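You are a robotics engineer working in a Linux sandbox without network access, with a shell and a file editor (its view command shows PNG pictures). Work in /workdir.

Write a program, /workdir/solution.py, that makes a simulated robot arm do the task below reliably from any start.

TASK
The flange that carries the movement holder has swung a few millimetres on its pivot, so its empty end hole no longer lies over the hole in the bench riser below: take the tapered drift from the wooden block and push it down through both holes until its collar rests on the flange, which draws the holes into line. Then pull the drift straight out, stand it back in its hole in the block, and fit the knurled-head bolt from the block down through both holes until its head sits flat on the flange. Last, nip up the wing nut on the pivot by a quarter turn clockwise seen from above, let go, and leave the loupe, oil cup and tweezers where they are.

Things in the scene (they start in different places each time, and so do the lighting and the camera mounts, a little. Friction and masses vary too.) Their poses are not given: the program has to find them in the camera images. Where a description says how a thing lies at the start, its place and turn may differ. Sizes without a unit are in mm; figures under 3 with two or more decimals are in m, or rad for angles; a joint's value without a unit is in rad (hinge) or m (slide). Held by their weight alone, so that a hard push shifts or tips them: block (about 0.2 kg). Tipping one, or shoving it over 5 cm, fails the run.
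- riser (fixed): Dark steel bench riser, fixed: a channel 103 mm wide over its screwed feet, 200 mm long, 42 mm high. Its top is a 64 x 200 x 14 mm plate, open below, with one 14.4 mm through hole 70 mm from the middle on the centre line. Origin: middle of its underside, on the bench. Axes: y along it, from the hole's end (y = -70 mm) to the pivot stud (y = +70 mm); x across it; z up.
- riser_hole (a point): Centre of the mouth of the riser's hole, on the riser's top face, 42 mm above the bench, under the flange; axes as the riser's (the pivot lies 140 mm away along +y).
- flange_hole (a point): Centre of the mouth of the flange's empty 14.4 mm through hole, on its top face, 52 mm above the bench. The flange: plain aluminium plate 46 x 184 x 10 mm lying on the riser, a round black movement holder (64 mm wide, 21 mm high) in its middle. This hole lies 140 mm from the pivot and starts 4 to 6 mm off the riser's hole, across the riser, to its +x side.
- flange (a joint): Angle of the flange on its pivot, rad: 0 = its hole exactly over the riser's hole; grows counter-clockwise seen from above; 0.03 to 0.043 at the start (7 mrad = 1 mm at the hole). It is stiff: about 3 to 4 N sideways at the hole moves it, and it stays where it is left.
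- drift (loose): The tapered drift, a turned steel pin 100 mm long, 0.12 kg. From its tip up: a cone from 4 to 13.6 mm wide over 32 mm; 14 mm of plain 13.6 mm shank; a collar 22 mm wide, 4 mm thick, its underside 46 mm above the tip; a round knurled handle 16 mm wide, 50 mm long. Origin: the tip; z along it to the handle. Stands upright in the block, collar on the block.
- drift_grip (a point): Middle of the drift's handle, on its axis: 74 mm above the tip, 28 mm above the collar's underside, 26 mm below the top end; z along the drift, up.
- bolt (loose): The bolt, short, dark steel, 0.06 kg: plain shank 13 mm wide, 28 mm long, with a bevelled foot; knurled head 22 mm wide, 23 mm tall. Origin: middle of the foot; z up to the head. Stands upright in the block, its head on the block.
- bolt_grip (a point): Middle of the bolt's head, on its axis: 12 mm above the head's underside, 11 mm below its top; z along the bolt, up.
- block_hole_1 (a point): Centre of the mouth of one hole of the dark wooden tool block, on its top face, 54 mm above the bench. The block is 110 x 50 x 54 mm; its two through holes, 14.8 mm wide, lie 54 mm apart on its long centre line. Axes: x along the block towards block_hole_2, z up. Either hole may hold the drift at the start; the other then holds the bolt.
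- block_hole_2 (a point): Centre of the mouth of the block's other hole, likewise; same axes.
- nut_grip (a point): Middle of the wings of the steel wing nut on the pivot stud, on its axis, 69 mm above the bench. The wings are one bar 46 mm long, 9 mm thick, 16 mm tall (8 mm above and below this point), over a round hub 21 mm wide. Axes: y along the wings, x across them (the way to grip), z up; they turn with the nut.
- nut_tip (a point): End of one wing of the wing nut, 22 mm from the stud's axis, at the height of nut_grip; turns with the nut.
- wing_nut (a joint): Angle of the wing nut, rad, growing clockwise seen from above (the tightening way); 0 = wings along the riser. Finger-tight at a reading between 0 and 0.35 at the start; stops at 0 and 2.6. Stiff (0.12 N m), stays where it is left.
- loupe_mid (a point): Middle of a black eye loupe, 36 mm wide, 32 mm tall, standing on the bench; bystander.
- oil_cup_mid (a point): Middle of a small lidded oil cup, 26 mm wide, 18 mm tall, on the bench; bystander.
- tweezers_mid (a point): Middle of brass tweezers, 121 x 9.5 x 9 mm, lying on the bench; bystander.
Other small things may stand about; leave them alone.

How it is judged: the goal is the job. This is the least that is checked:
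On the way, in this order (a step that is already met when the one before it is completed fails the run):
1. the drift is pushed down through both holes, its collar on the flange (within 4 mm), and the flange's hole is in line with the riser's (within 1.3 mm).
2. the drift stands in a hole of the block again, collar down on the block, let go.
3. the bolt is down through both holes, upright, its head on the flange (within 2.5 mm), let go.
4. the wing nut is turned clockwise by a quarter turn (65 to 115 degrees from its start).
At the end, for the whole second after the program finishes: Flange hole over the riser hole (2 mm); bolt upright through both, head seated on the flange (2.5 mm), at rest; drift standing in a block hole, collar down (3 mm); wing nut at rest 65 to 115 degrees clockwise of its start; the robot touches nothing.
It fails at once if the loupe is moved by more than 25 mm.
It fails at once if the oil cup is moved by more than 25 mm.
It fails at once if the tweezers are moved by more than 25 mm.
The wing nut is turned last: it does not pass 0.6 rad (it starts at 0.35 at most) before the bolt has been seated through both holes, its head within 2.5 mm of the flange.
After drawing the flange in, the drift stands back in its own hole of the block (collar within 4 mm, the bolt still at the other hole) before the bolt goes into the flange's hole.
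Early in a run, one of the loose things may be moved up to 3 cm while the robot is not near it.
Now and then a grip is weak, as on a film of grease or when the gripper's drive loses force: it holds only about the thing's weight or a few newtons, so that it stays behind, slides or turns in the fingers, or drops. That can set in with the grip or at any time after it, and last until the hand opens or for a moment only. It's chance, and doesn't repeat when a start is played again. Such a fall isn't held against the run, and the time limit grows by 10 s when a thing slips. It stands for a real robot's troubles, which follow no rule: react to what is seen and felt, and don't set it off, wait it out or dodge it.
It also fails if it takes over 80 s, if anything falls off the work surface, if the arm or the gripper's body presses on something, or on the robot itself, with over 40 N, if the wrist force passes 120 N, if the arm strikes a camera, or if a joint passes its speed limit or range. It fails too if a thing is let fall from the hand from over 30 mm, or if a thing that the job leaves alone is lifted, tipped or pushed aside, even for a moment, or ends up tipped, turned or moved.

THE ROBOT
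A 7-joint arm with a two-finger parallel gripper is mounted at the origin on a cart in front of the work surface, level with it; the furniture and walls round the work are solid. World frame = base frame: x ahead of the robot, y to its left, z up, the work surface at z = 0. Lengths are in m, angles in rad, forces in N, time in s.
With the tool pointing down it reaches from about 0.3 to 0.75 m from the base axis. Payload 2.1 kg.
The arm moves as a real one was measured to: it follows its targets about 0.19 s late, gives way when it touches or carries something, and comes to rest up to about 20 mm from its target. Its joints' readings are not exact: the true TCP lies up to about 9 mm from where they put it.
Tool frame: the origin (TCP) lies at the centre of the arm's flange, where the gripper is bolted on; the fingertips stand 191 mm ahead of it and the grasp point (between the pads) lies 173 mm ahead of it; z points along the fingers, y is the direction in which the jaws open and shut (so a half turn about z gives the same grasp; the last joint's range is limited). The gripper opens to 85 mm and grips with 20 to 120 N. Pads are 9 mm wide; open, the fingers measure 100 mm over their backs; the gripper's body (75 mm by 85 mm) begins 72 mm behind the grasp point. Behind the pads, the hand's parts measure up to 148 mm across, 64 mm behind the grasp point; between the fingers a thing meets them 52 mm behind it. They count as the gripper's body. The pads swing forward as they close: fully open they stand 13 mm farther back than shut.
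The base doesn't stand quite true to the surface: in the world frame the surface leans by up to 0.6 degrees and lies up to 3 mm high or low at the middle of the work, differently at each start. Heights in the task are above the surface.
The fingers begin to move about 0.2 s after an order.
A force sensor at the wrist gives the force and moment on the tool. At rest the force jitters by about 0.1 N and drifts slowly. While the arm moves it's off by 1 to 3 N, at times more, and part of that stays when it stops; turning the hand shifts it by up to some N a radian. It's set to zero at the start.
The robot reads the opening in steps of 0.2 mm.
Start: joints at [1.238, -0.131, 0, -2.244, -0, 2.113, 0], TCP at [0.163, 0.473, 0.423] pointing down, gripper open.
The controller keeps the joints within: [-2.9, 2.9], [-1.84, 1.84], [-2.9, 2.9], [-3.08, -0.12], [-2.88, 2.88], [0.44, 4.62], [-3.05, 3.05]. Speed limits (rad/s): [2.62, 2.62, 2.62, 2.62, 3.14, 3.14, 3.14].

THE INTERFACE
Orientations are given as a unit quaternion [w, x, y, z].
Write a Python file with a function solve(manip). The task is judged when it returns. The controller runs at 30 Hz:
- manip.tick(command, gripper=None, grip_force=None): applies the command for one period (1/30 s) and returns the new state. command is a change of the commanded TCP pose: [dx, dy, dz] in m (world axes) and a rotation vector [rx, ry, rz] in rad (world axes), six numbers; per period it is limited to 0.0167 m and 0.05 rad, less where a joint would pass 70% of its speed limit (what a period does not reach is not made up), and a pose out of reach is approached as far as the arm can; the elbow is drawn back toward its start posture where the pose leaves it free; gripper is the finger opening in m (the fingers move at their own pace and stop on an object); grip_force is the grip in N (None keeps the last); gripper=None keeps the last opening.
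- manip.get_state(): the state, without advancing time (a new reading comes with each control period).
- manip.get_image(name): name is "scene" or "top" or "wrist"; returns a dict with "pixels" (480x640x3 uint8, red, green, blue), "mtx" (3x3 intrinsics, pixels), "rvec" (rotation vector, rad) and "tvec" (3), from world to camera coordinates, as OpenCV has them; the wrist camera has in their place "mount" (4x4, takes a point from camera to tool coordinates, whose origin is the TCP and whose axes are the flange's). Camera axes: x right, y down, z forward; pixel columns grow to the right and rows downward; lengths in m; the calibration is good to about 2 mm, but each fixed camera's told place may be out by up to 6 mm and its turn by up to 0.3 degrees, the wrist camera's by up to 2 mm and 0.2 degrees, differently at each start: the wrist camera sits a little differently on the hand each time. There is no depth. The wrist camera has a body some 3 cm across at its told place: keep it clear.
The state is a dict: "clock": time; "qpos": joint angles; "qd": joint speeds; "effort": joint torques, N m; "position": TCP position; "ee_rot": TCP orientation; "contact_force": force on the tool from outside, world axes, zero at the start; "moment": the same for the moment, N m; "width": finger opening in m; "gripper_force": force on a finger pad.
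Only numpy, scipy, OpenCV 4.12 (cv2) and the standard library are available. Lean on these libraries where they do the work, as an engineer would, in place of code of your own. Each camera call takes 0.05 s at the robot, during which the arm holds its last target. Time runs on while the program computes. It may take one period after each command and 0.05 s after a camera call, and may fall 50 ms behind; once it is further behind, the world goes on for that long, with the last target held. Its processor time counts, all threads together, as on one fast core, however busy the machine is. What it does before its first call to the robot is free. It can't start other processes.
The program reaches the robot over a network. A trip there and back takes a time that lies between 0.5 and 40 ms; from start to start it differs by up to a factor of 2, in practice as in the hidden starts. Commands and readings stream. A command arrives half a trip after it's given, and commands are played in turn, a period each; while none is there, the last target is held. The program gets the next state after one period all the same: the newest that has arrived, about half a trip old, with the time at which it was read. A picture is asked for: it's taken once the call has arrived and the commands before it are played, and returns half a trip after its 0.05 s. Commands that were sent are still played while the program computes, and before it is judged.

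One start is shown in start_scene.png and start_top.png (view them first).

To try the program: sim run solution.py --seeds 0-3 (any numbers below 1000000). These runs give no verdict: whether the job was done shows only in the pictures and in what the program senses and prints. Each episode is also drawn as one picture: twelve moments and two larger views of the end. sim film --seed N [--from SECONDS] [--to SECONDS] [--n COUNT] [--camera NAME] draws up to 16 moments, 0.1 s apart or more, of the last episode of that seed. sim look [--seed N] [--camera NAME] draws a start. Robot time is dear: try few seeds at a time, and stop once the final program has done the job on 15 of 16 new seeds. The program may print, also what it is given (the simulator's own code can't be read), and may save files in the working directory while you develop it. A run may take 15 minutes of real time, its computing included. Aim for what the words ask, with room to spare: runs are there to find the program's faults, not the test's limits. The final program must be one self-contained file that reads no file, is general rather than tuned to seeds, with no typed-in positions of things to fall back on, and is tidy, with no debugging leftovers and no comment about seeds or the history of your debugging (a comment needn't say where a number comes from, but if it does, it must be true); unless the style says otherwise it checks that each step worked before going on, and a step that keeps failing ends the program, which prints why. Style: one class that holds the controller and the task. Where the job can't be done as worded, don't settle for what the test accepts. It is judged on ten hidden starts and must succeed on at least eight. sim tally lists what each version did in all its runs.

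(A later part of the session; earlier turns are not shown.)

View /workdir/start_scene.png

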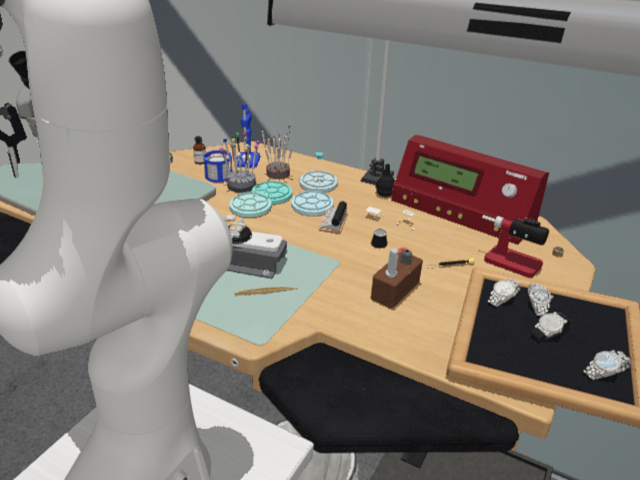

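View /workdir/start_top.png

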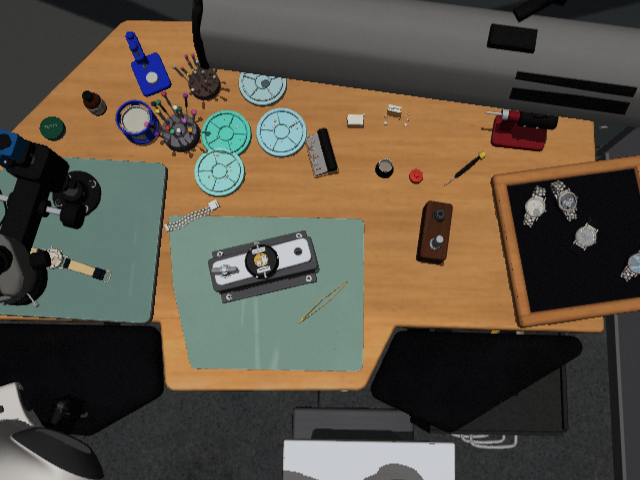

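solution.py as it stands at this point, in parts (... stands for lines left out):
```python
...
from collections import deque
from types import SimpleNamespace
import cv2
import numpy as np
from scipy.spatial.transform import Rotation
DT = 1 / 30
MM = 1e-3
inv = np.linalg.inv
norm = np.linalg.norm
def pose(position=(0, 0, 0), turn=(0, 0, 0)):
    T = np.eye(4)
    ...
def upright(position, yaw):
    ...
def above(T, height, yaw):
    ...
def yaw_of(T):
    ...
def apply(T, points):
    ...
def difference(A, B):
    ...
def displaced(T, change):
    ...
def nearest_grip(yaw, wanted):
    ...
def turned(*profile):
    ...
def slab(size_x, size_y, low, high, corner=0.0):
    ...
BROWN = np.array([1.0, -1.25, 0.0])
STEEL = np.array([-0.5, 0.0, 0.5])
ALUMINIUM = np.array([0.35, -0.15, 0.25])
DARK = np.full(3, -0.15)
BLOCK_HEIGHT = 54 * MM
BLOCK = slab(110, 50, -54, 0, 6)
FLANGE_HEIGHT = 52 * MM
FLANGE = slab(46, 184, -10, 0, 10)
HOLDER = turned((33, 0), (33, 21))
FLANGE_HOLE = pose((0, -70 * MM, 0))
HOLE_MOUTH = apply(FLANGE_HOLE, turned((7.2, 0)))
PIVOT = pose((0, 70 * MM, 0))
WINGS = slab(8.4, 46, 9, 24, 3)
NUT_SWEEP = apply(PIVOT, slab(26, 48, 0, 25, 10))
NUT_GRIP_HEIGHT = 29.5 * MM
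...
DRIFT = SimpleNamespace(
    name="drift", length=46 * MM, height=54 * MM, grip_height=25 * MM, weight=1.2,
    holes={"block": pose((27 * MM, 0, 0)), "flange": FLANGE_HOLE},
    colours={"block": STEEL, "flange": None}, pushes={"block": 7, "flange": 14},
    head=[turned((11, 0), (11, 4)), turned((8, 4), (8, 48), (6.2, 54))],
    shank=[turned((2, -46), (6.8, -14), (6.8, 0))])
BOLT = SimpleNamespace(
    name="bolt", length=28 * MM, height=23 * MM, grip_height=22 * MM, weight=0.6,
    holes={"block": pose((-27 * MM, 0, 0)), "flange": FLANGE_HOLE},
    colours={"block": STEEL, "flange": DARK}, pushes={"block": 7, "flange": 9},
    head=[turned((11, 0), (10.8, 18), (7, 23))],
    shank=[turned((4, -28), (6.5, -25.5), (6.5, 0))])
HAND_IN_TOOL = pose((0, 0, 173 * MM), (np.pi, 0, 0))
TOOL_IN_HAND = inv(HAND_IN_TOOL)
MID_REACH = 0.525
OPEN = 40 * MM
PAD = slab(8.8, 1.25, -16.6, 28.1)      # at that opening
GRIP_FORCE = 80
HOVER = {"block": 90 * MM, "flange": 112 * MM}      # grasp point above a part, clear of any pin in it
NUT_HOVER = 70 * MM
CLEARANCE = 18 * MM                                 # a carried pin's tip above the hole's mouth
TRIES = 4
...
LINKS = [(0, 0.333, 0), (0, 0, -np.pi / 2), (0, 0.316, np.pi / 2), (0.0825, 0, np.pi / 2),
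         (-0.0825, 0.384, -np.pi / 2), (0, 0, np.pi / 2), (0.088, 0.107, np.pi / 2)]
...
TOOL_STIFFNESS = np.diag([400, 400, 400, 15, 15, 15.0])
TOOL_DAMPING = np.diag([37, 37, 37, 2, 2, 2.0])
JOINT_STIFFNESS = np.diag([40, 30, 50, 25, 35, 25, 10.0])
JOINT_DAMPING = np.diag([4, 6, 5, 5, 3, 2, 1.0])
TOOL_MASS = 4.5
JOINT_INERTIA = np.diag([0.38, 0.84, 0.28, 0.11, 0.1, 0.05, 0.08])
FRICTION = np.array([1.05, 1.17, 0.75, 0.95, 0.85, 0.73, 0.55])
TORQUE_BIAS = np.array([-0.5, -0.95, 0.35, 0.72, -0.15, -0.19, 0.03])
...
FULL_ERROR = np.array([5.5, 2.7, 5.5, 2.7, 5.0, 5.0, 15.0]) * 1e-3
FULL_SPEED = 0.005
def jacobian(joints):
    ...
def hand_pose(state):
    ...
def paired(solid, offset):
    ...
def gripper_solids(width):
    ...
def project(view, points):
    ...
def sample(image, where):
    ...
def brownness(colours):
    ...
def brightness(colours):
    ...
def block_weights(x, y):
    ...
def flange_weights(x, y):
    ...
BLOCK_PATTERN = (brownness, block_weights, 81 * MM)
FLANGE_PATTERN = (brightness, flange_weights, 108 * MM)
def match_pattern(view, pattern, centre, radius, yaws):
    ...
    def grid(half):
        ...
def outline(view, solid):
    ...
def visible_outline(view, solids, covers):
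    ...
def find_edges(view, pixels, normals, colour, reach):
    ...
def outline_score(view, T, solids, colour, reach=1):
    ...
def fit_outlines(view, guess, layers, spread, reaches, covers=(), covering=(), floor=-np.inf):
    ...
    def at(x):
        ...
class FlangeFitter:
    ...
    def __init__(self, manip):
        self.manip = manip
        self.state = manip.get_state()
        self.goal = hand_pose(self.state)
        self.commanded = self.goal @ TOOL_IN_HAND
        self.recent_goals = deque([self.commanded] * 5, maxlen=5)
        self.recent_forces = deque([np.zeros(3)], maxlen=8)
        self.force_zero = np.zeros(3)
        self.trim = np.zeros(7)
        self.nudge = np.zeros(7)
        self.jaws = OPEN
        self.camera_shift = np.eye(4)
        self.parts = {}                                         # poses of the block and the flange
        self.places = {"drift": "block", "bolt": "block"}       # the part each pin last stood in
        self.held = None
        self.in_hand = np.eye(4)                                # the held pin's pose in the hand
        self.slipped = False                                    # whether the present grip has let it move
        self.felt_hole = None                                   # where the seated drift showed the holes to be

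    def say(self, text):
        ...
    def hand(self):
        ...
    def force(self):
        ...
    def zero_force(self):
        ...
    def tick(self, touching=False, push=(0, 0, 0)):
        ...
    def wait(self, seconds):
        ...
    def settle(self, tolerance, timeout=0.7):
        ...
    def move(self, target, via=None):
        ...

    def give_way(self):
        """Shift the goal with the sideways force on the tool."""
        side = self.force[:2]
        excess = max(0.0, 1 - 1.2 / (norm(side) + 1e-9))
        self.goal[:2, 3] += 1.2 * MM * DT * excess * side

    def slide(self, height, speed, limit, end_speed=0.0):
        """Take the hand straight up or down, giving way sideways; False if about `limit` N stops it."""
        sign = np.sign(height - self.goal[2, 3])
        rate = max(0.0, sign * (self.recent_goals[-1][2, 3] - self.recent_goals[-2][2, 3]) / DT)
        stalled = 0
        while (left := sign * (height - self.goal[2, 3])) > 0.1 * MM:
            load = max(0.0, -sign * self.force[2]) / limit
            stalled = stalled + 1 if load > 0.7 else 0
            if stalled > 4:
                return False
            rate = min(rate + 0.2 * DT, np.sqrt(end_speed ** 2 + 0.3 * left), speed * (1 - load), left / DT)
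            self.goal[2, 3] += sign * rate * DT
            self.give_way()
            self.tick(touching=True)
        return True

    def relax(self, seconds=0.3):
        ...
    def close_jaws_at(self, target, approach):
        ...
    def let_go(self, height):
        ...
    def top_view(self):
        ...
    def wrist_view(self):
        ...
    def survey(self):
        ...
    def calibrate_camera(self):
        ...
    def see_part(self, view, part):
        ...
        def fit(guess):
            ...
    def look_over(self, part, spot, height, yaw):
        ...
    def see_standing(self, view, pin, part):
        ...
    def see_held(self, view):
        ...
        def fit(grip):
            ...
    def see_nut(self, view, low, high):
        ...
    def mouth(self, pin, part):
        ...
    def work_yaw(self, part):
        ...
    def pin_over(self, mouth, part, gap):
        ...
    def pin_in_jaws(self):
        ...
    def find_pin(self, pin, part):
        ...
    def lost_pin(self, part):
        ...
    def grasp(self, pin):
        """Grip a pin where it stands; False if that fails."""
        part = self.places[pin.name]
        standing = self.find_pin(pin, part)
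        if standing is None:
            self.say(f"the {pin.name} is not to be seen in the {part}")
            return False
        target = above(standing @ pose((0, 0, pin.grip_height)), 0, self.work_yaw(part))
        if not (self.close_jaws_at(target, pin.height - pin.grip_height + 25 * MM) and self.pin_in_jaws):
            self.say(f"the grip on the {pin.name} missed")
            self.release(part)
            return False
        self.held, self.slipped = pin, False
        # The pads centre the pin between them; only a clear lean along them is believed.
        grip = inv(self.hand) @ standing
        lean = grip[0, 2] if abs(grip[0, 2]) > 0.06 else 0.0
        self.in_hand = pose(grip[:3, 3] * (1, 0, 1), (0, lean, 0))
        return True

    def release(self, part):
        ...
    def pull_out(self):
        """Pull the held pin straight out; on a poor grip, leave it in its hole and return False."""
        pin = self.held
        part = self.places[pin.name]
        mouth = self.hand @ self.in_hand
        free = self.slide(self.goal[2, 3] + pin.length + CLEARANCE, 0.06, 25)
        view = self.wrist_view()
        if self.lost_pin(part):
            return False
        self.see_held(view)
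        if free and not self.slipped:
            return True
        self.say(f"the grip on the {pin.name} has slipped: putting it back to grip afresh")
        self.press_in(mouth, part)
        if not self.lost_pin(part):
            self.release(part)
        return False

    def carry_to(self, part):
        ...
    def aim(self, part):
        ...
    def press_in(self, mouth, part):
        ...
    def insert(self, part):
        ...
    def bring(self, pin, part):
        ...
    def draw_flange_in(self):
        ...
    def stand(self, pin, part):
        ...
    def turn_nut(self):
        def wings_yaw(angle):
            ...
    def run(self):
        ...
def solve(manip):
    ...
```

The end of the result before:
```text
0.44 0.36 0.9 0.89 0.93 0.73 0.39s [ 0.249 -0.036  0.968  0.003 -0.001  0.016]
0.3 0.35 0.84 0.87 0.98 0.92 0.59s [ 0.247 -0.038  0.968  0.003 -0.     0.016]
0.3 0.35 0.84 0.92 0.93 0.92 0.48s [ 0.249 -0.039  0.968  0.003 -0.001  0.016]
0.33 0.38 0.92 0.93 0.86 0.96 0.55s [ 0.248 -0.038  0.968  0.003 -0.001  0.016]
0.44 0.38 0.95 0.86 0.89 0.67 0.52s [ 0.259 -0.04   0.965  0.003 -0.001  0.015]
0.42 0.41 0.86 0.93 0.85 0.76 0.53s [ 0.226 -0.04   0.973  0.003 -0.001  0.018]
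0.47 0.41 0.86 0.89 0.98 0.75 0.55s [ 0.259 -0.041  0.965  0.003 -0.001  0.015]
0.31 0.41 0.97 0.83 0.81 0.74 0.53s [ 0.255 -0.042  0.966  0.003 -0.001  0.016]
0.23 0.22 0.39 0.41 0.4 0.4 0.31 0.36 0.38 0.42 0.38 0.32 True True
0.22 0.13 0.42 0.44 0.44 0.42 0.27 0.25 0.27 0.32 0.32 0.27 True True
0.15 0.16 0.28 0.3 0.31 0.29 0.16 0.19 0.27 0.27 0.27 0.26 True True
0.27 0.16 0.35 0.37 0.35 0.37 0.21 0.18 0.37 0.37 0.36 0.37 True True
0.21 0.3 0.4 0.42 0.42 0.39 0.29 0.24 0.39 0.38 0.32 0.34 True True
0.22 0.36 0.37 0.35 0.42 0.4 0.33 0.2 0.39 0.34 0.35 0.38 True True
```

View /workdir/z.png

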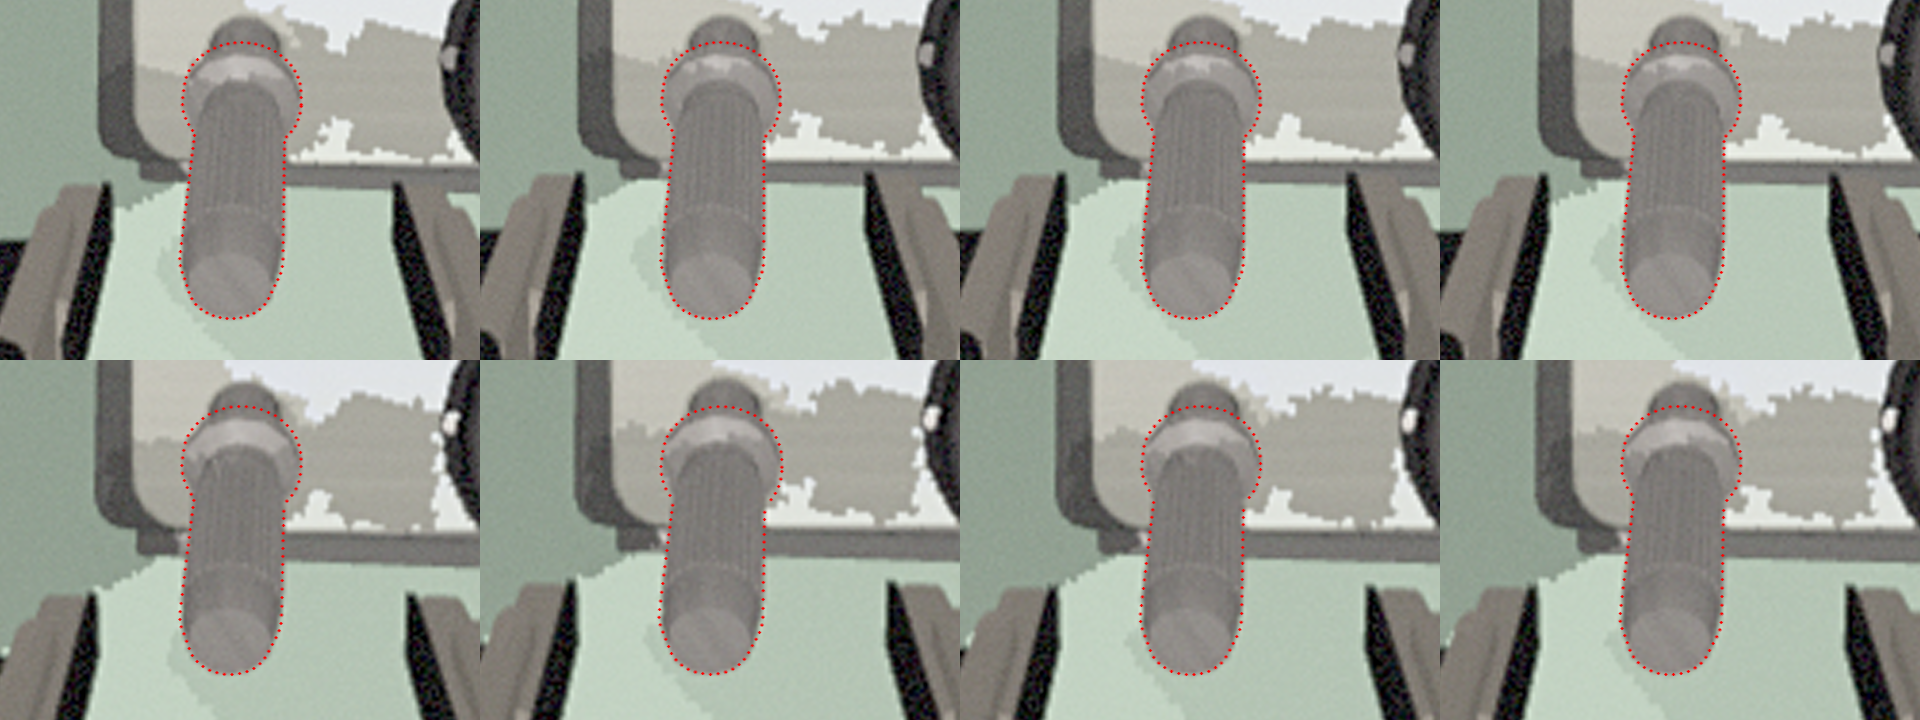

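```bash
cd /workdir; python3 - <<'E'
s=open('solution.py').read()
s=s.replace("        self.held, self.slipped = pin, False\n","")
s=s.replace("""        self.in_hand = pose(grip[:3, 3] * (1, 0, 1), (0, lean, 0))
""","""        self.in_hand = pose(grip[:3, 3] * (1, 0, 1), (0, lean, 0))
        self.held, self.slipped = pin, lean != 0
""")
s=s.replace("# whether the present grip has let it move","# whether it sits badly or has moved there")
open('solution.py','w').write(s)
E
cat solution.py wrap.txt inj.txt > dev.py && sim run dev.py --seeds 8
```

```text
seed 8: ran (74.93 s, 0.64 s of it while the program computed)
  peaks (forces smoothed over 0.04 s; joint_speed as a share of its limit): {'wrist_N': 14.11, 'joint_speed': 0.46}
  printed:
      2.8 s      . calibrate_camera [ 1.3  0.  -1.1][1.] #0
      3.3 s      . see_part flange[466.3 131.6  53.9] 0.292 [-1.8 -0.6][0.95 0.93] #1
      5.1 s      . see_part block[ 517.5 -123.6   55.5] 0.001 [ 3.3 10.5][0.99 0.88 0.67] #2
      5.1 s      . see_standing drift[ 0.8  0.  -0.2][1.] #3
      9.4 s      . see_held drift False dtip[0.3 0.2 0. ] grip[  0.   -0.  -25.3][1.] w13.7 f78 #4
     11.5 s      . see_held drift False dtip[0.1 0.1 0. ] grip[  0.   -0.  -24.5][1.] w13.7 f78 #5
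     13.1 s      ** inject drop drift in flange
     13.3 s      !! force drop 53
     15.6 s      . press_in off[ 1.4 -0.1 -3.1] F[-0.2  0.9 -0.7] #5
     15.6 s  the drift is in, but may not be right down: gripping afresh
     17.4 s      . see_part flange[465.3 130.8  53.8] 0.283 [-0.1 -0.5][1. 0.] #6
     17.4 s      . see_standing drift[ 3.4  0.2 18.3][0.36] [0.42] [0.75] [0.76] [0.93] [0.84] #12
     22.3 s      . press_in off[-5.7  1.4  5.6] F[ 1.5 -0.9 -3.2] #12
     22.3 s  the drift is in, but may not be right down: gripping afresh
     24.3 s      . see_part flange[461.8 130.   53.6] 0.258 [-0.6 -1.5][1. 0.] #13
     24.3 s      . see_standing drift[-0.1  0.2  0.1][0.9] #14
     28.5 s      . press_in off[-0.6  1.7  0.5] F[ 0.2 -0.8 -1.2] #14
     29.7 s  the drift is down on its collar, and has drawn the flange 5.5 mm across
     29.7 s      ** inject drift stays in flange
     30.0 s      !! force drop 53
     31.4 s      . see_held drift True dtip[-35.2  -0.4 -42. ] grip[ -0.4  -0.  -25.5][0.43] [0.34] w16.8 f0 #16
     31.4 s  the grip on the drift has slipped: putting it back to grip afresh
     33.3 s      . press_in off[ 2.3  0.5 50.7] F[-0.3 -0.1 -0.5] #16
     33.3 s  the drift has slipped out of the fingers
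     35.0 s      . see_part flange[460.8 129.8  53.9] 0.251 [-0.9  0.1][1. 0.] #17
     35.0 s      . see_standing drift[-0.1  0.1 -0. ][0.95] #18
     35.5 s      . see_part flange[460.8 129.8  53.7] 0.250 [ 0.7 -1. ][1. 0.] #19
     35.5 s      . see_standing drift[-0.1  0.2  0. ][0.89] #20
     40.0 s      . see_held drift False dtip[0.4 0.3 0. ] grip[ -0.2  -0.  -24.7][0.98] w13.7 f78 #21
     42.0 s      . see_held drift False dtip[0.6 0.3 0. ] grip[ -0.2  -0.  -25.1][1.] w13.7 f78 #22
     42.0 s      . see_part block[ 517.1 -123.9   55.6] 0.000 [-18.    2.6][0.98 0.98] #23
     45.5 s      . press_in off[1.  0.5 0.2] F[-0.5  0.1 -0.1] #23
     47.2 s      . see_part block[ 517.2 -124.4   55.8] -0.004 [ 1.3 10.2][0.99 0.77 0.64] #24
     47.2 s      . see_standing drift[ 0.9  0.  -0.2][0.99] #25
     47.2 s  the drift stands in the block
     48.4 s      . see_part block[ 517.7 -123.2   55.1] -0.003 [ 2.1 10.1][1.   0.79 1.  ] #26
     48.4 s      . see_standing bolt[ 0.   0.  -0.3][1.] #27
     52.3 s      . see_held bolt False dtip[ 0.8 -0.1  0. ] grip[ -0.2  -0.  -21. ][0.95] w16.6 f80 #28
     54.4 s      . see_held bolt False dtip[ 1.2 -0.   0. ] grip[ -0.2  -0.  -21.1][0.9] w16.6 f80 #29
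     55.6 s      ** inject drop bolt in flange
     55.9 s      !! force drop 0
     57.3 s      . press_in off[1.2 1.1 0.3] F[ 0.1 -0.5 -0.7] #29
     59.1 s      . see_part flange[460.9 130.1  53.8] 0.253 [-0.9 -0.2][1. 0.] #30
     59.1 s      . see_standing bolt[ 0.   0.6 -0.3][1.] #31
     59.1 s  the bolt stands in the flange
     61.6 s      . see_part flange[462.9 132.5  55.6] 0.252 [-2.7  3.3][1. 0.] #32
     61.6 s      . see_nut 0.15 #32
     64.9 s      ** inject nut slips
     65.2 s      !! force drop 17
     67.6 s      . see_part flange[463.3 133.   55.4] 0.255 [-0.1  0.1][1. 0.] #33
     67.6 s      . see_nut 1.13 #33
     67.6 s  the wing nut has turned 56 degrees
     68.8 s      . see_part flange[463.4 132.6  55.3] 0.254 [1.6 0.9][1. 0.] #34
     73.4 s      . see_part flange[463.2 133.   55.6] 0.254 [-0.2  0.2][1. 0.] #35
     73.4 s      . see_nut 1.69 #35
     73.4 s  the wing nut has turned 88 degrees
     73.4 s  done
    d/r_2216968.pkl
seed 8 drawn, picture: /workdir/pics/film_16_8.png
1 run
```

```bash
cd /workdir; python3 - <<'E'
s=open('solution.py').read()
def sub(a,b):
    global s
    assert a in s,a
    s=s.replace(a,b)
sub('''    def slide(self, height, speed, limit, end_speed=0.0):
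        """Take the hand straight up or down, giving way sideways; False if about `limit` N stops it."""''','''    def slide(self, height, speed, limit, end_speed=0.0, stop_on_slip=False):
        """Take the hand straight up or down, giving way sideways; False if stopped, as by about `limit` N."""''')
sub("            if stalled > 4:","            if stalled > 4 or (stop_on_slip and self.slipped):")
sub("CLEARANCE, 0.06, 25)\n        view","CLEARANCE, 0.06, 25, stop_on_slip=True)\n        view")
open('solution.py','w').write(s)
E
sed -n '150,215p;285,900p' solution.py; awk 'length>120' solution.py
```

```text
        T = T @ [[c, -s, 0, a], [s * ca, c * ca, -sa, -d * sa], [s * sa, c * sa, ca, d * ca], [0, 0, 0, 1]]
        frames.append(T)
    axes, origins = np.array(frames)[:, :3, 2], np.array(frames)[:, :3, 3]
    return np.hstack([np.cross(axes, T[:3, 3] - origins), axes]).T


def hand_pose(state):
    turn = Rotation.from_quat(state["ee_rot"], scalar_first=True).as_rotvec()
    return pose(state["position"], turn) @ HAND_IN_TOOL


def paired(solid, offset):
    return [solid + (0, offset, 0), solid - (0, offset, 0)]


def gripper_solids(width):
    """The fingers and their links, in the hand's frame."""
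    return (paired(slab(10, 9, -18.5, 25), width / 2 + 4 * MM)
            + paired(slab(20, 10, -6, 30), width / 2 + 10 * MM)
            + paired(slab(28, 120, 22, 70), width / 2 + 66 * MM)
            + [slab(30, 200, 70, 110)])


# ---------------------------------------------------------------- vision

def project(view, points):
    p = apply(view.to_camera, points) @ view.matrix.T
    return p[..., :2] / p[..., 2:]


def sample(image, where):
    where = where.astype(np.float32)
    return cv2.remap(image, where[..., 0], where[..., 1], cv2.INTER_LINEAR).astype(np.float32)


def brownness(colours):
    red, green = colours[..., 0] + 2, colours[..., 1] + 2
    hue = np.log(red / green)
    return np.clip((hue - 0.3) / 0.2, 0, 1) * (hue < 1.0) * (red > 22) * (red < 145)


def brightness(colours):
    return np.log(colours.min(axis=-1) + 20)


def block_weights(x, y):
    """Weights for where the block should be brown, and for where it should not."""
    outside = np.maximum(abs(x) - 55, abs(y) - 25)
    return (outside < 0) & (np.hypot(abs(x) - 27, y) > 12), (outside > 2) & (outside < 14)


def flange_weights(x, y):
    """Weights for where the flange should be bright, and for where it should be dark."""
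    outside = np.maximum(abs(x) - 23, abs(y) - 92)
    middle, hole = np.hypot(x, y), np.hypot(x, y + 70)
    plate = (outside < 0) & (middle > 36) & (hole > 9) & (np.hypot(x / 2, (y - 70) / 5) > 5)
    rim = (outside > 2) & (outside < 9) & (middle > 40)
    return plate, rim + 1.0 * ((middle > 18) & (middle < 31)) + 3.0 * (hole < 6)


# What to look at in the picture, the weights to lay over it, and how far they reach.
BLOCK_PATTERN = (brownness, block_weights, 81 * MM)
FLANGE_PATTERN = (brightness, flange_weights, 108 * MM)


def match_pattern(view, pattern, centre, radius, yaws):
def outline_score(view, T, solids, colour, reach=1):
    """How well the picture's edges bear out solids at pose T, from 0 to 1."""
    covers = [outline(view, solid) for solid in view.covers]
    points, normals = visible_outline(view, [apply(T, solid) for solid in solids], covers)
    if len(points) < 10:
        return 0.0
    _, contrast = find_edges(view, project(view, points), normals, colour, reach)
    return np.clip(contrast / 0.08, 0, 1).mean()


def fit_outlines(view, guess, layers, spread, reaches, covers=(), covering=(), floor=-np.inf):
    """Fit a pose to the picture; return it and the share of each layer's outline found.

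    layers: (solids, colour) from back to front, in the frame of the pose.
    spread: how far the guess may be off along (mm) and about (mrad) its own axes.
    reaches: search width in pixels for each round.
    covers, covering: solids in the way, in the world's frame and in that of the pose.
    floor: outlines below this height, in the frame of the pose, are not used.
    """
    spread = np.array(spread) * 1e-3
    fixed = [outline(view, solid) for solid in covers]
    x = np.zeros(6)

    def at(x):
        return guess @ pose(x[:3] * spread[:3], x[3:] * spread[3:])

    for reach in reaches:
        T = at(x)
        hidden = fixed + [outline(view, apply(T, solid)) for solid in covering]
        nudged = [at(x + 0.01 * unit) @ inv(T) for unit in np.eye(6)]
        found = []
        for solids, colour in reversed(layers):
            solids = [apply(T, solid) for solid in solids]
            points, normals = visible_outline(view, solids, hidden)
            usable = apply(inv(T), points)[:, 2] > floor
            points, normals = points[usable], normals[usable]
            hidden = hidden + [outline(view, solid) for solid in solids]
            if len(points) == 0:
                found.insert(0, (np.zeros((0, 6)), np.zeros(0), 1))
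                continue
            pixels = project(view, points)
            offsets, contrast = find_edges(view, pixels, normals, colour, reach)
            slopes = np.column_stack([np.sum((project(view, apply(N, points)) - pixels) * normals, axis=1)
                                      for N in nudged]) / 0.01
            clear = contrast > 0.04
            found.insert(0, (slopes[clear], offsets[clear] + slopes[clear] @ x, len(points)))
        A, b = np.vstack([f[0] for f in found]), np.concatenate([f[1] for f in found])
        for scale in np.geomspace(reach, 0.25 * reach, 8):
            weighted = A.T / (scale ** 2 + (A @ x - b) ** 2)
            x = np.linalg.solve(weighted @ A + np.eye(6), weighted @ b)
    return at(x), [np.sum(abs(slopes @ x - offsets) < 1.0) / count for slopes, offsets, count in found]


# ---------------------------------------------------------------- the job

class FlangeFitter:
    """The controller and the task. A step that keeps failing raises RuntimeError."""

    def __init__(self, manip):
        self.manip = manip
        self.state = manip.get_state()
        self.goal = hand_pose(self.state)
        self.commanded = self.goal @ TOOL_IN_HAND
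        self.recent_goals = deque([self.commanded] * 5, maxlen=5)
        self.recent_forces = deque([np.zeros(3)], maxlen=8)
        self.force_zero = np.zeros(3)
        self.trim = np.zeros(7)
        self.nudge = np.zeros(7)
        self.jaws = OPEN
        self.camera_shift = np.eye(4)
        self.parts = {}                                         # poses of the block and the flange
        self.places = {"drift": "block", "bolt": "block"}       # the part each pin last stood in
        self.held = None
        self.in_hand = np.eye(4)                                # the held pin's pose in the hand
        self.slipped = False                                    # whether it sits badly or has moved there
        self.felt_hole = None                                   # where the seated drift showed the holes to be

    def say(self, text):
        print(f"{self.state['clock']:5.1f} s  {text}")

    # ------------------------------------------------------------ servo

    @property
    def hand(self):
        return hand_pose(self.state)

    @property
    def force(self):
        return np.mean(list(self.recent_forces)[-3:], axis=0) - self.force_zero

    def zero_force(self):
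        self.force_zero = np.mean(self.recent_forces, axis=0)

    def tick(self, touching=False, push=(0, 0, 0)):
        """Serve self.goal for one period, with the torques the arm needs turned into an offset."""
        self.recent_goals.append(self.goal @ TOOL_IN_HAND)
        due, after_due, before_last, last, goal = self.recent_goals
        J = jacobian(self.state["qpos"])
        to_joints = np.linalg.pinv(J)
        stiffness = J.T @ TOOL_STIFFNESS @ J + JOINT_STIFFNESS
        damping = J.T @ TOOL_DAMPING @ J + JOINT_DAMPING
        inertia = TOOL_MASS * J[:3].T @ J[:3] + JOINT_INERTIA

        advance = difference(goal, last)
        speed = to_joints @ advance / DT
        acceleration = (speed - to_joints @ difference(last, before_last) / DT) / DT
        miss = difference(due, self.hand @ TOOL_IN_HAND)
        error = to_joints @ miss
        elbow_speed = self.state["qd"] - to_joints @ J @ self.state["qd"]
        speed_error = to_joints @ (difference(after_due, due) / DT - J @ self.state["qd"])
        # A joint that is stuck short of its goal gets more and more help until it arrives.
        short = (abs(error) > 0.07 * FULL_ERROR) & (self.nudge * error >= 0) & (not touching)
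        stuck = abs(self.state["qd"]) < 0.003
        self.nudge = short * np.clip(self.nudge + 3 * DT * stuck * np.sign(error), -1, 1)
        sliding = ((speed + 2 * elbow_speed) / FULL_SPEED
                   + (error + 0.06 * speed_error) / FULL_ERROR + self.nudge)
        if not touching and norm(advance[:3]) < 2 * MM:
            bound = np.repeat([1 * MM, 0.003], 3)
            self.trim += 0.6 * DT * stiffness @ to_joints @ np.clip(miss, -bound, bound)

        torque = (TORQUE_BIAS + self.trim + FRICTION * np.clip(sliding, -1, 1) + damping @ speed
                  + inertia @ acceleration + stiffness @ (0.4 * error + 0.06 * speed_error))
        if self.held:
            load = np.add(push, (0, 0, self.held.weight))
            lever = (self.hand @ self.in_hand)[:3, 3] - self.state["position"]
            torque += J.T @ np.r_[load, np.cross(lever, load)]
        target = displaced(goal, J @ np.linalg.solve(stiffness, torque) - advance / 2)
        step = difference(target, self.commanded)
        step /= max(1, norm(step[:3]) / 0.016, norm(step[3:]) / 0.048, abs(to_joints @ step).max() / 0.055)
        self.commanded = displaced(self.commanded, step)
        self.state = self.manip.tick(step, gripper=self.jaws, grip_force=GRIP_FORCE)
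        self.recent_forces.append(self.state["contact_force"])
        if self.held and self.state["gripper_force"] < GRIP_FORCE / 2:
            self.slipped = True

    def wait(self, seconds):
        for _ in range(round(seconds / DT)):
            self.tick()

    def settle(self, tolerance, timeout=0.7):
        """Wait until the hand is at rest, within `tolerance` of its goal."""
        trail = deque(maxlen=6)
        for _ in range(round(timeout / DT)):
            self.tick()
            trail.append(self.hand[:3, 3])
            still = len(trail) == 6 and np.ptp(list(trail)[2:], axis=0).max() < 0.3 * MM
            if still and norm(trail[-1] - self.goal[:3, 3]) < tolerance:
                return

    def move(self, target, via=None):
        """Minimum-jerk move through free space, bent towards the point `via` if one is given."""
        start, change = self.goal, difference(target, self.goal)
        bend = np.zeros(3) if via is None else via - start[:3, 3] - change[:3] / 2
        distance, angle = norm(change[:3]) + norm(bend) / 2, norm(change[3:])
        duration = max(distance / 0.19, np.sqrt(distance / 0.12), angle / 0.7, np.sqrt(angle / 0.9), 0.2)
        for t in np.linspace(0, 1, round(duration / DT) + 1)[1:]:
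            u = t ** 3 * (10 - 15 * t + 6 * t * t)
            self.goal = displaced(start, u * change + np.r_[2 * u * (1 - u) * bend, 0, 0, 0])
            self.tick()

    def give_way(self):
        """Shift the goal with the sideways force on the tool."""
        side = self.force[:2]
        excess = max(0.0, 1 - 1.2 / (norm(side) + 1e-9))
        self.goal[:2, 3] += 1.2 * MM * DT * excess * side

    def slide(self, height, speed, limit, end_speed=0.0, stop_on_slip=False):
        """Take the hand straight up or down, giving way sideways; False if stopped, as by about `limit` N."""
        sign = np.sign(height - self.goal[2, 3])
        rate = max(0.0, sign * (self.recent_goals[-1][2, 3] - self.recent_goals[-2][2, 3]) / DT)
        stalled = 0
        while (left := sign * (height - self.goal[2, 3])) > 0.1 * MM:
            load = max(0.0, -sign * self.force[2]) / limit
            stalled = stalled + 1 if load > 0.7 else 0
            if stalled > 4 or (stop_on_slip and self.slipped):
                return False
            rate = min(rate + 0.2 * DT, np.sqrt(end_speed ** 2 + 0.3 * left), speed * (1 - load), left / DT)
            self.goal[2, 3] += sign * rate * DT
            self.give_way()
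            self.tick(touching=True)
        return True

    def relax(self, seconds=0.3):
        """Stop pressing: draw the goal to where the hand is, and give way to what force is left."""
        count = round(seconds / DT)
        slack = self.hand[:3, 3] - self.goal[:3, 3]
        for i in range(count):
            if i < 6:
                self.goal[:3, 3] += slack / 6
            self.give_way()
            self.tick(touching=True)

    def close_jaws_at(self, target, approach):
        """Come down on a grip from `approach` above it and close; False if something is in the way."""
        self.move(displaced(target, np.array([0, 0, approach, 0, 0, 0])))
        self.settle(1.5 * MM)
        self.zero_force()
        if not self.slide(target[2, 3], 0.07, 10):
            self.relax()
            if self.hand[2, 3] > target[2, 3] + 4 * MM:
                return False
        self.settle(0.8 * MM, 0.4)
        self.zero_force()
        self.jaws = 0.0
        for _ in range(18):
            self.give_way()
            self.tick(touching=True)
        return True

    def let_go(self, height):
        """Open the jaws and take the hand straight up to `height`."""
        self.jaws, self.held = OPEN, None
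        self.wait(0.5)
        self.move(upright(np.r_[self.goal[:2, 3], max(height, self.goal[2, 3])], yaw_of(self.goal)))

    # ------------------------------------------------------------ looking

    def top_view(self):
        image = self.manip.get_image("top")
        return SimpleNamespace(pixels=image["pixels"], matrix=image["mtx"],
                               to_camera=pose(image["tvec"], image["rvec"]))

    def wrist_view(self):
        self.settle(5 * MM)
        before = self.hand
        image = self.manip.get_image("wrist")
        self.state = self.manip.get_state()
        hand = displaced(before, difference(self.hand, before) / 2)
        covers = [apply(hand, solid) for solid in gripper_solids(self.state["width"])]
        camera = hand @ self.camera_shift @ TOOL_IN_HAND @ image["mount"]
        return SimpleNamespace(pixels=image["pixels"], matrix=image["mtx"], to_camera=inv(camera),
                               hand=hand, covers=covers)

    def survey(self):
        """Find the flange and the block, roughly, anywhere in reach in the top picture."""
        view = self.top_view()
        for part, pattern, height, turn in (("flange", FLANGE_PATTERN, FLANGE_HEIGHT, 2 * np.pi),
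                                            ("block", BLOCK_PATTERN, BLOCK_HEIGHT, np.pi)):
            rough, _ = match_pattern(view, pattern, np.array([MID_REACH, 0, height]), 0.33,
                                     np.arange(0, turn, np.pi / 18))
            yaws = np.r_[yaw_of(rough) + np.linspace(-0.12, 0.12, 9), yaw_of(rough) + np.pi]
            self.parts[part], score = match_pattern(view, pattern, rough[:3, 3], 0.012, yaws)
            if score < 0.3:
                raise RuntimeError(f"the {part} is not to be seen from above")
        spot = turned((4, 20), (8, 4))
        drift, bolt = (sample(view.pixels, project(view, apply(self.mouth(pin, "block"), spot))[None])[..., 2].mean()
                       for pin in (DRIFT, BOLT))
        if bolt > drift:
            self.parts["block"] = self.parts["block"] @ upright((0, 0, 0), np.pi)
< truncated lines 316-339 >
...      pattern, radius, turns = FLANGE_PATTERN, 0.03, np.linspace(-0.06, 0.06, 5)

        def fit(guess):
            found, shares = fit_outlines(view, guess, layers, (10, 10, 6, 12, 12, 100), (12, 8, 5, 3, 2),
                                         covers, **hidden)
            return shares[0] * (abs(found[2, 3] - known[2, 3]) < 15 * MM), found

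        share, found = fit(above(known, 0, yaw_of(known)))
        if share < 0.93:
            guess, _ = match_pattern(view, pattern, known[:3, 3], radius, yaw_of(known) + turns)
            share, found = max((share, found), fit(guess), key=lambda result: result[0])
        if share > 0.75:
            self.parts[part] = found
        return share > 0.75

    def look_over(self, part, spot, height, yaw):
        """With the hand empty, look at a part from above a spot on it, and return the view."""
        for attempt in range(TRIES):
            hover = above(self.parts[part] @ spot, height + 10 * MM * attempt, yaw)
            self.move(hover)
            view = self.wrist_view()
            if self.see_part(view, part) and norm((self.parts[part] @ spot - hover)[:2, 3]) < 12 * MM:
                return view
        raise RuntimeError(f"the {part} cannot be made out from close by")

    def see_standing(self, view, pin, part):
        """The pose of a pin that stands in its hole in a part, down or not; None if it is not there."""
        colour, mouth = pin.colours[part], self.mouth(pin, part)
        found, (share,) = fit_outlines(view, mouth, [(pin.head, colour)], (1, 1, 0.3, 5, 5, 0), (3, 2), view.covers)
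        if share > 0.7 and norm((found - mouth)[:3, 3]) < 2.5 * MM:
            return found
        # It may be wedged part of the way down, and leaning. Its lean across the picture is plain to see.
        found, _ = fit_outlines(view, mouth, [(pin.head, colour)], (1, 1, 2, 80, 0, 0), (8, 5, 3), view.covers)
        across = -(inv(mouth) @ found)[1, 2]
        wedged = [(mouth @ pose(turn=(across, tilt, 0)) @ pose((0, 0, z * MM)),
                   pin.head + [turned((6.7, -z), (6.7, 0))])
                  for z in np.arange(0, pin.length / MM - 8, 2.5)
                  for tilt in np.arange(-0.09, 0.36, 0.03) if abs(tilt) < 0.065 + z / 60]
        wedged.sort(key=lambda guess: -outline_score(view, *guess, colour, reach=2))
        found, (share,) = max((fit_outlines(view, T, [(solids, colour)], (1, 1, 2, 40, 30, 0), (5, 3, 2), view.covers)
                               for T, solids in wedged[:4]), key=lambda result: result[1])
        return found if share > 0.6 else None

    def see_held(self, view):
        """Update where the pin sits in the hand, and note if it has slid or turned in the fingers."""
        pin = self.held
        solids, tip = pin.head + pin.shank, (0, 0, -pin.length)

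        def fit(grip):
            found, (share,) = fit_outlines(view, view.hand @ grip, [(solids, None)],
                                           (0.3, 0.3, 4, 3, 30, 0), (7, 5, 3, 2), view.covers)
            return share, inv(view.hand) @ found

        share, grip = fit(self.in_hand)
        if share < 0.68:
            slips = [pose(turn=(0, tilt, 0)) @ pose((self.in_hand[0, 3], 0, z - pin.grip_height))
                     for tilt in np.linspace(-0.3, 0.3, 7) for z in np.arange(6 * MM - pin.height, 13 * MM, 4 * MM)]
            likeliest = max(slips, key=lambda T: outline_score(view, view.hand @ T, solids, None))
            share, grip = max((share + 0.05, grip), fit(likeliest), key=lambda result: result[0])
        if share < 0.6:
            self.slipped = self.slipped or share < 0.4
            return
        moved = apply(grip, tip) - apply(self.in_hand, tip)
        if norm(moved[:2]) > 3 * MM:
            self.in_hand, self.slipped = grip, True
        else:
            self.in_hand[2, 3] += moved[2]
            self.slipped = self.slipped or moved[2] < -3.5 * MM

    def see_nut(self, view, low, high):
        """The wing nut's angle, clockwise, looked for between two bounds."""
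        pivot = self.parts["flange"] @ PIVOT
        return max(np.arange(low, high, 0.03),
                   key=lambda angle: outline_score(view, pivot @ upright((0, 0, 0), -angle), [WINGS], None))

    # ------------------------------------------------------------ pins

    def mouth(self, pin, part):
        return self.parts[part] @ pin.holes[part]

    def work_yaw(self, part):
        """The hand works square to a part, with its camera on the side of the robot's base."""
        T = self.parts[part]
        return nearest_grip(yaw_of(T), np.arctan2(T[1, 3], T[0, 3]))

    def pin_over(self, mouth, part, gap):
        """The hand's pose that holds the pin upright, its tip `gap` above a hole's mouth."""
        return above(mouth, self.held.length + gap, self.work_yaw(part)) @ inv(self.in_hand)

    @property
    def pin_in_jaws(self):
        return self.state["width"] > 8 * MM

    def find_pin(self, pin, part):
        """With the hand empty, look for a pin in its hole in a part; return its pose or None."""
        view = self.look_over(part, pin.holes[part], HOVER[part], self.work_yaw(part))
        return self.see_standing(view, pin, part)

    def lost_pin(self, part):
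        """Whether the held pin is gone; if so, find the hole it stands in, starting with the one in `part`."""
        if self.pin_in_jaws:
            return False
        pin = self.held
        self.say(f"the {pin.name} has slipped out of the fingers")
        self.release(part)
        for place in sorted(self.parts, key=lambda name: name != part):
            self.places[pin.name] = place
            if self.find_pin(pin, place) is not None:
                return True
        raise RuntimeError(f"the {pin.name} has fallen and stands in neither hole")

    def grasp(self, pin):
        """Grip a pin where it stands; False if that fails."""
        part = self.places[pin.name]
        standing = self.find_pin(pin, part)
        if standing is None:
            self.say(f"the {pin.name} is not to be seen in the {part}")
            return False
        target = above(standing @ pose((0, 0, pin.grip_height)), 0, self.work_yaw(part))
        if not (self.close_jaws_at(target, pin.height - pin.grip_height + 25 * MM) and self.pin_in_jaws):
            self.say(f"the grip on the {pin.name} missed")
            self.release(part)
            return False
        # The pads centre the pin between them; only a clear lean along them is believed.
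        grip = inv(self.hand) @ standing
        lean = grip[0, 2] if abs(grip[0, 2]) > 0.06 else 0.0
        self.in_hand = pose(grip[:3, 3] * (1, 0, 1), (0, lean, 0))
        self.held, self.slipped = pin, lean != 0
        return True

    def release(self, part):
        """Let go of a pin over a part, and rise clear of it."""
        self.let_go(self.parts[part][2, 3] + HOVER[part])

    def pull_out(self):
        """Pull the held pin straight out; on a poor grip, leave it in its hole and return False."""
        pin = self.held
        part = self.places[pin.name]
        mouth = self.hand @ self.in_hand
        free = self.slide(self.goal[2, 3] + pin.length + CLEARANCE, 0.06, 25, stop_on_slip=True)
        view = self.wrist_view()
        if self.lost_pin(part):
            return False
        self.see_held(view)
        if free and not self.slipped:
            return True
        self.say(f"the grip on the {pin.name} has slipped: putting it back to grip afresh")
        self.press_in(mouth, part)
        if not self.lost_pin(part):
            self.release(part)
        return False

    def carry_to(self, part):
        """Carry the held pin over its hole and look at it, and at the block, which can shift; False if it is lost."""
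        pin = self.held
        target = self.pin_over(self.aim(part), part, CLEARANCE)
        # Leave or reach the block square to its length, clear of the other pin.
        block, flange = self.parts["block"], self.parts["flange"]
        across = block[:3, 1] * np.sign(block[:3, 1] @ (flange - block)[:3, 3]) * (1, 1, 0)
        self.move(target, via=(target if part == "block" else self.goal)[:3, 3] + 70 * MM * across)
        for attempt in range(1, TRIES + 1):
            view = self.wrist_view()
            if self.lost_pin(part):
                return False
            self.see_held(view)
            expected = self.aim(part)
            if part == "flange" or (self.see_part(view, part) and norm((self.aim(part) - expected)[:3, 3]) < 8 * MM):
                return True
            self.move(self.pin_over(self.aim(part), part, CLEARANCE + 10 * MM * attempt))
        raise RuntimeError(f"the {part} cannot be made out with the {pin.name} in hand")

    def aim(self, part):
        """Where the held pin is to go down."""
        mouth = self.mouth(self.held, part)
        if part == "block":
            return mouth
        if self.felt_hole is not None:
            return self.felt_hole
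        # The drift's tip has to pass both holes, and the riser's lies to the flange's -x side.
        return mouth @ pose((-3 * MM * (self.places["drift"] == "block"), 0, 0))

    def press_in(self, mouth, part):
        """Push the held pin down a hole until it stops; return the gap left under its shoulder."""
        pin = self.held
        tip = apply(self.goal @ self.in_hand, (0, 0, -pin.length))[2] - mouth[2, 3]
        self.move(self.pin_over(mouth, part, min(tip, 4 * MM)))
        if tip > 2 * MM:
            self.settle(0.6 * MM)
            self.zero_force()
        seated = self.pin_over(mouth, part, -pin.length)[2, 3]
        if self.slide(min(seated + 5 * MM, self.goal[2, 3]), 0.035, pin.pushes[part], 0.015):
            self.slide(seated - 50 * MM, 0.015, pin.pushes[part])
        self.relax()
        return self.hand[2, 3] - seated

    def insert(self, part):
        """Push the held pin into its hole in a part, feeling about if it is blocked; False if it is lost."""
        pin, aim = self.held, self.aim(part)
        for x, y in ((0, 0), (1.2, 0), (-1.2, 0), (0, 1.2), (0, -1.2), (2.4, 0), (-2.4, 0)):
            mouth = aim @ pose((x * MM, y * MM, 0))
            gap = self.press_in(mouth, part)
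            if self.lost_pin(part):
                return False
            if gap < 12 * MM:
                self.places[pin.name] = part
                self.slipped = self.slipped or not -4 * MM < gap < 2.2 * MM
                return True
            self.say(f"the {pin.name} is blocked {gap / MM:.0f} mm short in the {part}")
            self.slide(self.pin_over(mouth, part, 5 * MM)[2, 3], 0.06, 25)
            view = self.wrist_view()
            if self.lost_pin(part):
                return False
            self.see_held(view)
        raise RuntimeError(f"the {pin.name} will not go down into the {part}")

    def bring(self, pin, part):
        """One attempt to take a pin from where it stands and push it into a part, still held."""
        if self.held is not pin and not self.grasp(pin):
            return False
        if self.places[pin.name] != part and not (self.pull_out() and self.carry_to(part)):
            return False
        return self.insert(part)

    # ------------------------------------------------------------ steps

    def draw_flange_in(self):
        """Seat the drift through both holes, and take up their clearance so that they are concentric."""
        before = self.mouth(DRIFT, "flange")
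        for _ in range(TRIES + 1):
            if self.bring(DRIFT, "flange"):
                if not self.slipped:
                    break
                self.say("the drift is in, but may not be right down: gripping afresh")
                self.release("flange")
        else:
            raise RuntimeError("the drift could not be seated in the flange")
        towards = -before[:3, 0]
        for force in np.linspace(0, 12, 25):
            self.tick(touching=True, push=force * towards + (0, 0, -2))
            if -self.force @ towards > 5:
                break
        self.relax(0.4)
        self.felt_hole = above(self.hand @ self.in_hand, 0, yaw_of(before))
        drawn = (self.felt_hole - before)[:3, 3] @ towards
        if not 2 * MM < drawn < 8.5 * MM:
            raise RuntimeError(f"the drift is down {drawn / MM:.1f} mm across, which is not the riser's hole")
        self.parts["flange"] = (before @ inv(FLANGE_HOLE) @ PIVOT
                                @ upright((0, 0, 0), -drawn / (140 * MM)) @ inv(PIVOT))
        self.say(f"the drift is down on its collar, and has drawn the flange {drawn / MM:.1f} mm across")

    def stand(self, pin, part):
        """Bring a pin to a part, let go of it, and see that it stands there with its shoulder down."""
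        for _ in range(TRIES + 1):
            if self.bring(pin, part):
                self.release(part)
            if self.places[pin.name] == part:
                standing = self.find_pin(pin, part)
                if standing is not None and (standing - self.mouth(pin, part))[2, 3] < 4 * MM:
                    self.say(f"the {pin.name} stands in the {part}")
                    return
                self.say(f"the {pin.name} does not stand properly in the {part}")
        raise RuntimeError(f"the {pin.name} could not be stood in the {part}")

    def turn_nut(self):
        def wings_yaw(angle):
            return yaw_of(self.parts["flange"]) + half_turns + np.pi / 2 - angle

        half_turns = self.work_yaw("flange") - yaw_of(self.parts["flange"])
        start = angle = self.see_nut(self.look_over("flange", PIVOT, NUT_HOVER, wings_yaw(0.17)), -0.03, 0.4)
        wanted = start + np.pi / 2
        for _ in range(TRIES):
            pivot = self.parts["flange"] @ PIVOT
            if self.close_jaws_at(above(pivot, NUT_GRIP_HEIGHT, wings_yaw(angle)), 22 * MM):
                self.move(upright(self.goal[:3, 3], wings_yaw(wanted)))
                self.wait(0.15)
            self.let_go(pivot[2, 3] + NUT_HOVER)
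            view = self.wrist_view()
            self.see_part(view, "flange")
            angle = self.see_nut(view, angle - 0.1, wanted + 0.3)
            self.say(f"the wing nut has turned {np.degrees(angle - start):.0f} degrees")
            if abs(angle - wanted) < 0.2:
                return
            self.look_over("flange", PIVOT, NUT_HOVER, wings_yaw(angle))
        raise RuntimeError("the wing nut does not follow the fingers")

    def run(self):
        self.survey()
        self.move(above(self.mouth(DRIFT, "flange"), HOVER["flange"], self.work_yaw("flange")))
        self.calibrate_camera()
        self.look_over("flange", FLANGE_HOLE, HOVER["flange"], self.work_yaw("flange"))
        self.draw_flange_in()
        self.stand(DRIFT, "block")
        self.stand(BOLT, "flange")
        self.turn_nut()
        self.say("done")


def solve(manip):
    cv2.setNumThreads(1)
    fitter = FlangeFitter(manip)
    try:
        fitter.run()
    except RuntimeError as reason:
        fitter.say(f"stopped: {reason}")
```

```bash
cd /workdir; python3 - <<'E'
s=open('solution.py').read()
i=s.index("    def draw_flange_in(");j=s.index("    def stand(")
s=s[:i]+'''    def lean(self, direction):
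        """Lean the seated pin against the side of its hole; False if it gives too far for a firm grip."""
        start = self.hand
        for force in np.linspace(0, 15, 30):
            self.tick(touching=True, push=force * direction + (0, 0, -2))
            travel = (self.hand - start)[:3, 3] @ direction
            if -self.force @ direction > 5 or travel > 2.5 * MM:
                break
        self.relax(0.4)
        return travel <= 2.5 * MM and not self.slipped

    def draw_flange_in(self):
        """Seat the drift through both holes, then lean on it to take up their clearance."""
        start = self.parts["flange"]
        towards = -start[:3, 0]
        for _ in range(TRIES + 1):
            if not self.bring(DRIFT, "flange"):
                continue
            if not self.slipped and self.lean(towards):
                seat = self.hand @ self.in_hand
                drawn = (seat - start @ FLANGE_HOLE)[:3, 3] @ towards
                if 2 * MM < drawn < 9 * MM:
                    self.felt_hole = above(seat, 0, yaw_of(start))
                    self.parts["flange"] = start @ PIVOT @ upright((0, 0, 0), -drawn / (140 * MM)) @ inv(PIVOT)
                    self.say(f"the drift is down on its collar, and has drawn the flange {drawn / MM:.1f} mm across")
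                    return
            self.say("the drift is in, but may not be properly down: gripping afresh")
            self.release("flange")
        raise RuntimeError("the drift could not be seated in the flange")

'''+s[j:]
s=s.replace('''                self.places[pin.name] = part
                self.slipped = self.slipped or not -4''','''                # It is through the holes. Stopping off the expected depth means it has moved in the fingers.
                self.places[pin.name] = part
                self.slipped = self.slipped or not -4''')
s=s.replace('''        self.recent_goals.append(self.goal @ TOOL_IN_HAND)
''','''        self.recent_goals.append(self.goal @ TOOL_IN_HAND)
        # The arm answers some periods late, so its error is taken against the goal that is due now.
''')
s=s.replace('''"""Serve self.goal for one period, with the torques the arm needs turned into an offset."""''','''"""Serve self.goal for one period, with the torques the arm needs turned into an offset of its target.

        `touching` stops the servo from winding up against a contact; `push` is a force to exert with the held pin.
        """''')
open('solution.py','w').write(s)
E
sim run solution.py --seeds 100-103
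```

```text
seed 100: ran (45.63 s)
  peaks (forces smoothed over 0.04 s; joint_speed as a share of its limit): {'wrist_N': 11.47, 'joint_speed': 0.39}
  printed:
     15.9 s  the drift is down on its collar, and has drawn the flange 6.3 mm across
     24.7 s  the drift stands in the block
     35.9 s  the bolt stands in the flange
     44.3 s  the wing nut has turned 85 degrees
     44.3 s  done
seed 101: ran (46.05 s, 0.13 s of it while the program computed)
  peaks (forces smoothed over 0.04 s; joint_speed as a share of its limit): {'wrist_N': 11.28, 'joint_speed': 0.4}
  printed:
     16.4 s  the drift is down on its collar, and has drawn the flange 4.5 mm across
     25.0 s  the drift stands in the block
     36.1 s  the bolt stands in the flange
     44.7 s  the wing nut has turned 91 degrees
     44.7 s  done
seed 102: ran (48.05 s, 0.11 s of it while the program computed)
  peaks (forces smoothed over 0.04 s; joint_speed as a share of its limit): {'wrist_N': 11.49, 'joint_speed': 0.41}
  printed:
     17.0 s  the drift is down on its collar, and has drawn the flange 5.5 mm across
     26.3 s  the drift stands in the block
     38.2 s  the bolt stands in the flange
     46.7 s  the wing nut has turned 87 degrees
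     46.7 s  done
seed 103: ran (47.66 s)
  peaks (forces smoothed over 0.04 s; joint_speed as a share of its limit): {'wrist_N': 12.69, 'joint_speed': 0.41}
  printed:
     17.9 s  the drift is down on its collar, and has drawn the flange 4.7 mm across
     26.7 s  the drift stands in the block
     38.0 s  the bolt stands in the flange
     46.4 s  the wing nut has turned 91 degrees
     46.4 s  done
seed 100 drawn, picture: /workdir/pics/film_20_100.png
seed 101 drawn, picture: /workdir/pics/film_20_101.png
seed 102 drawn, picture: /workdir/pics/film_20_102.png
seed 103 drawn, picture: /workdir/pics/film_20_103.png
4 run
```

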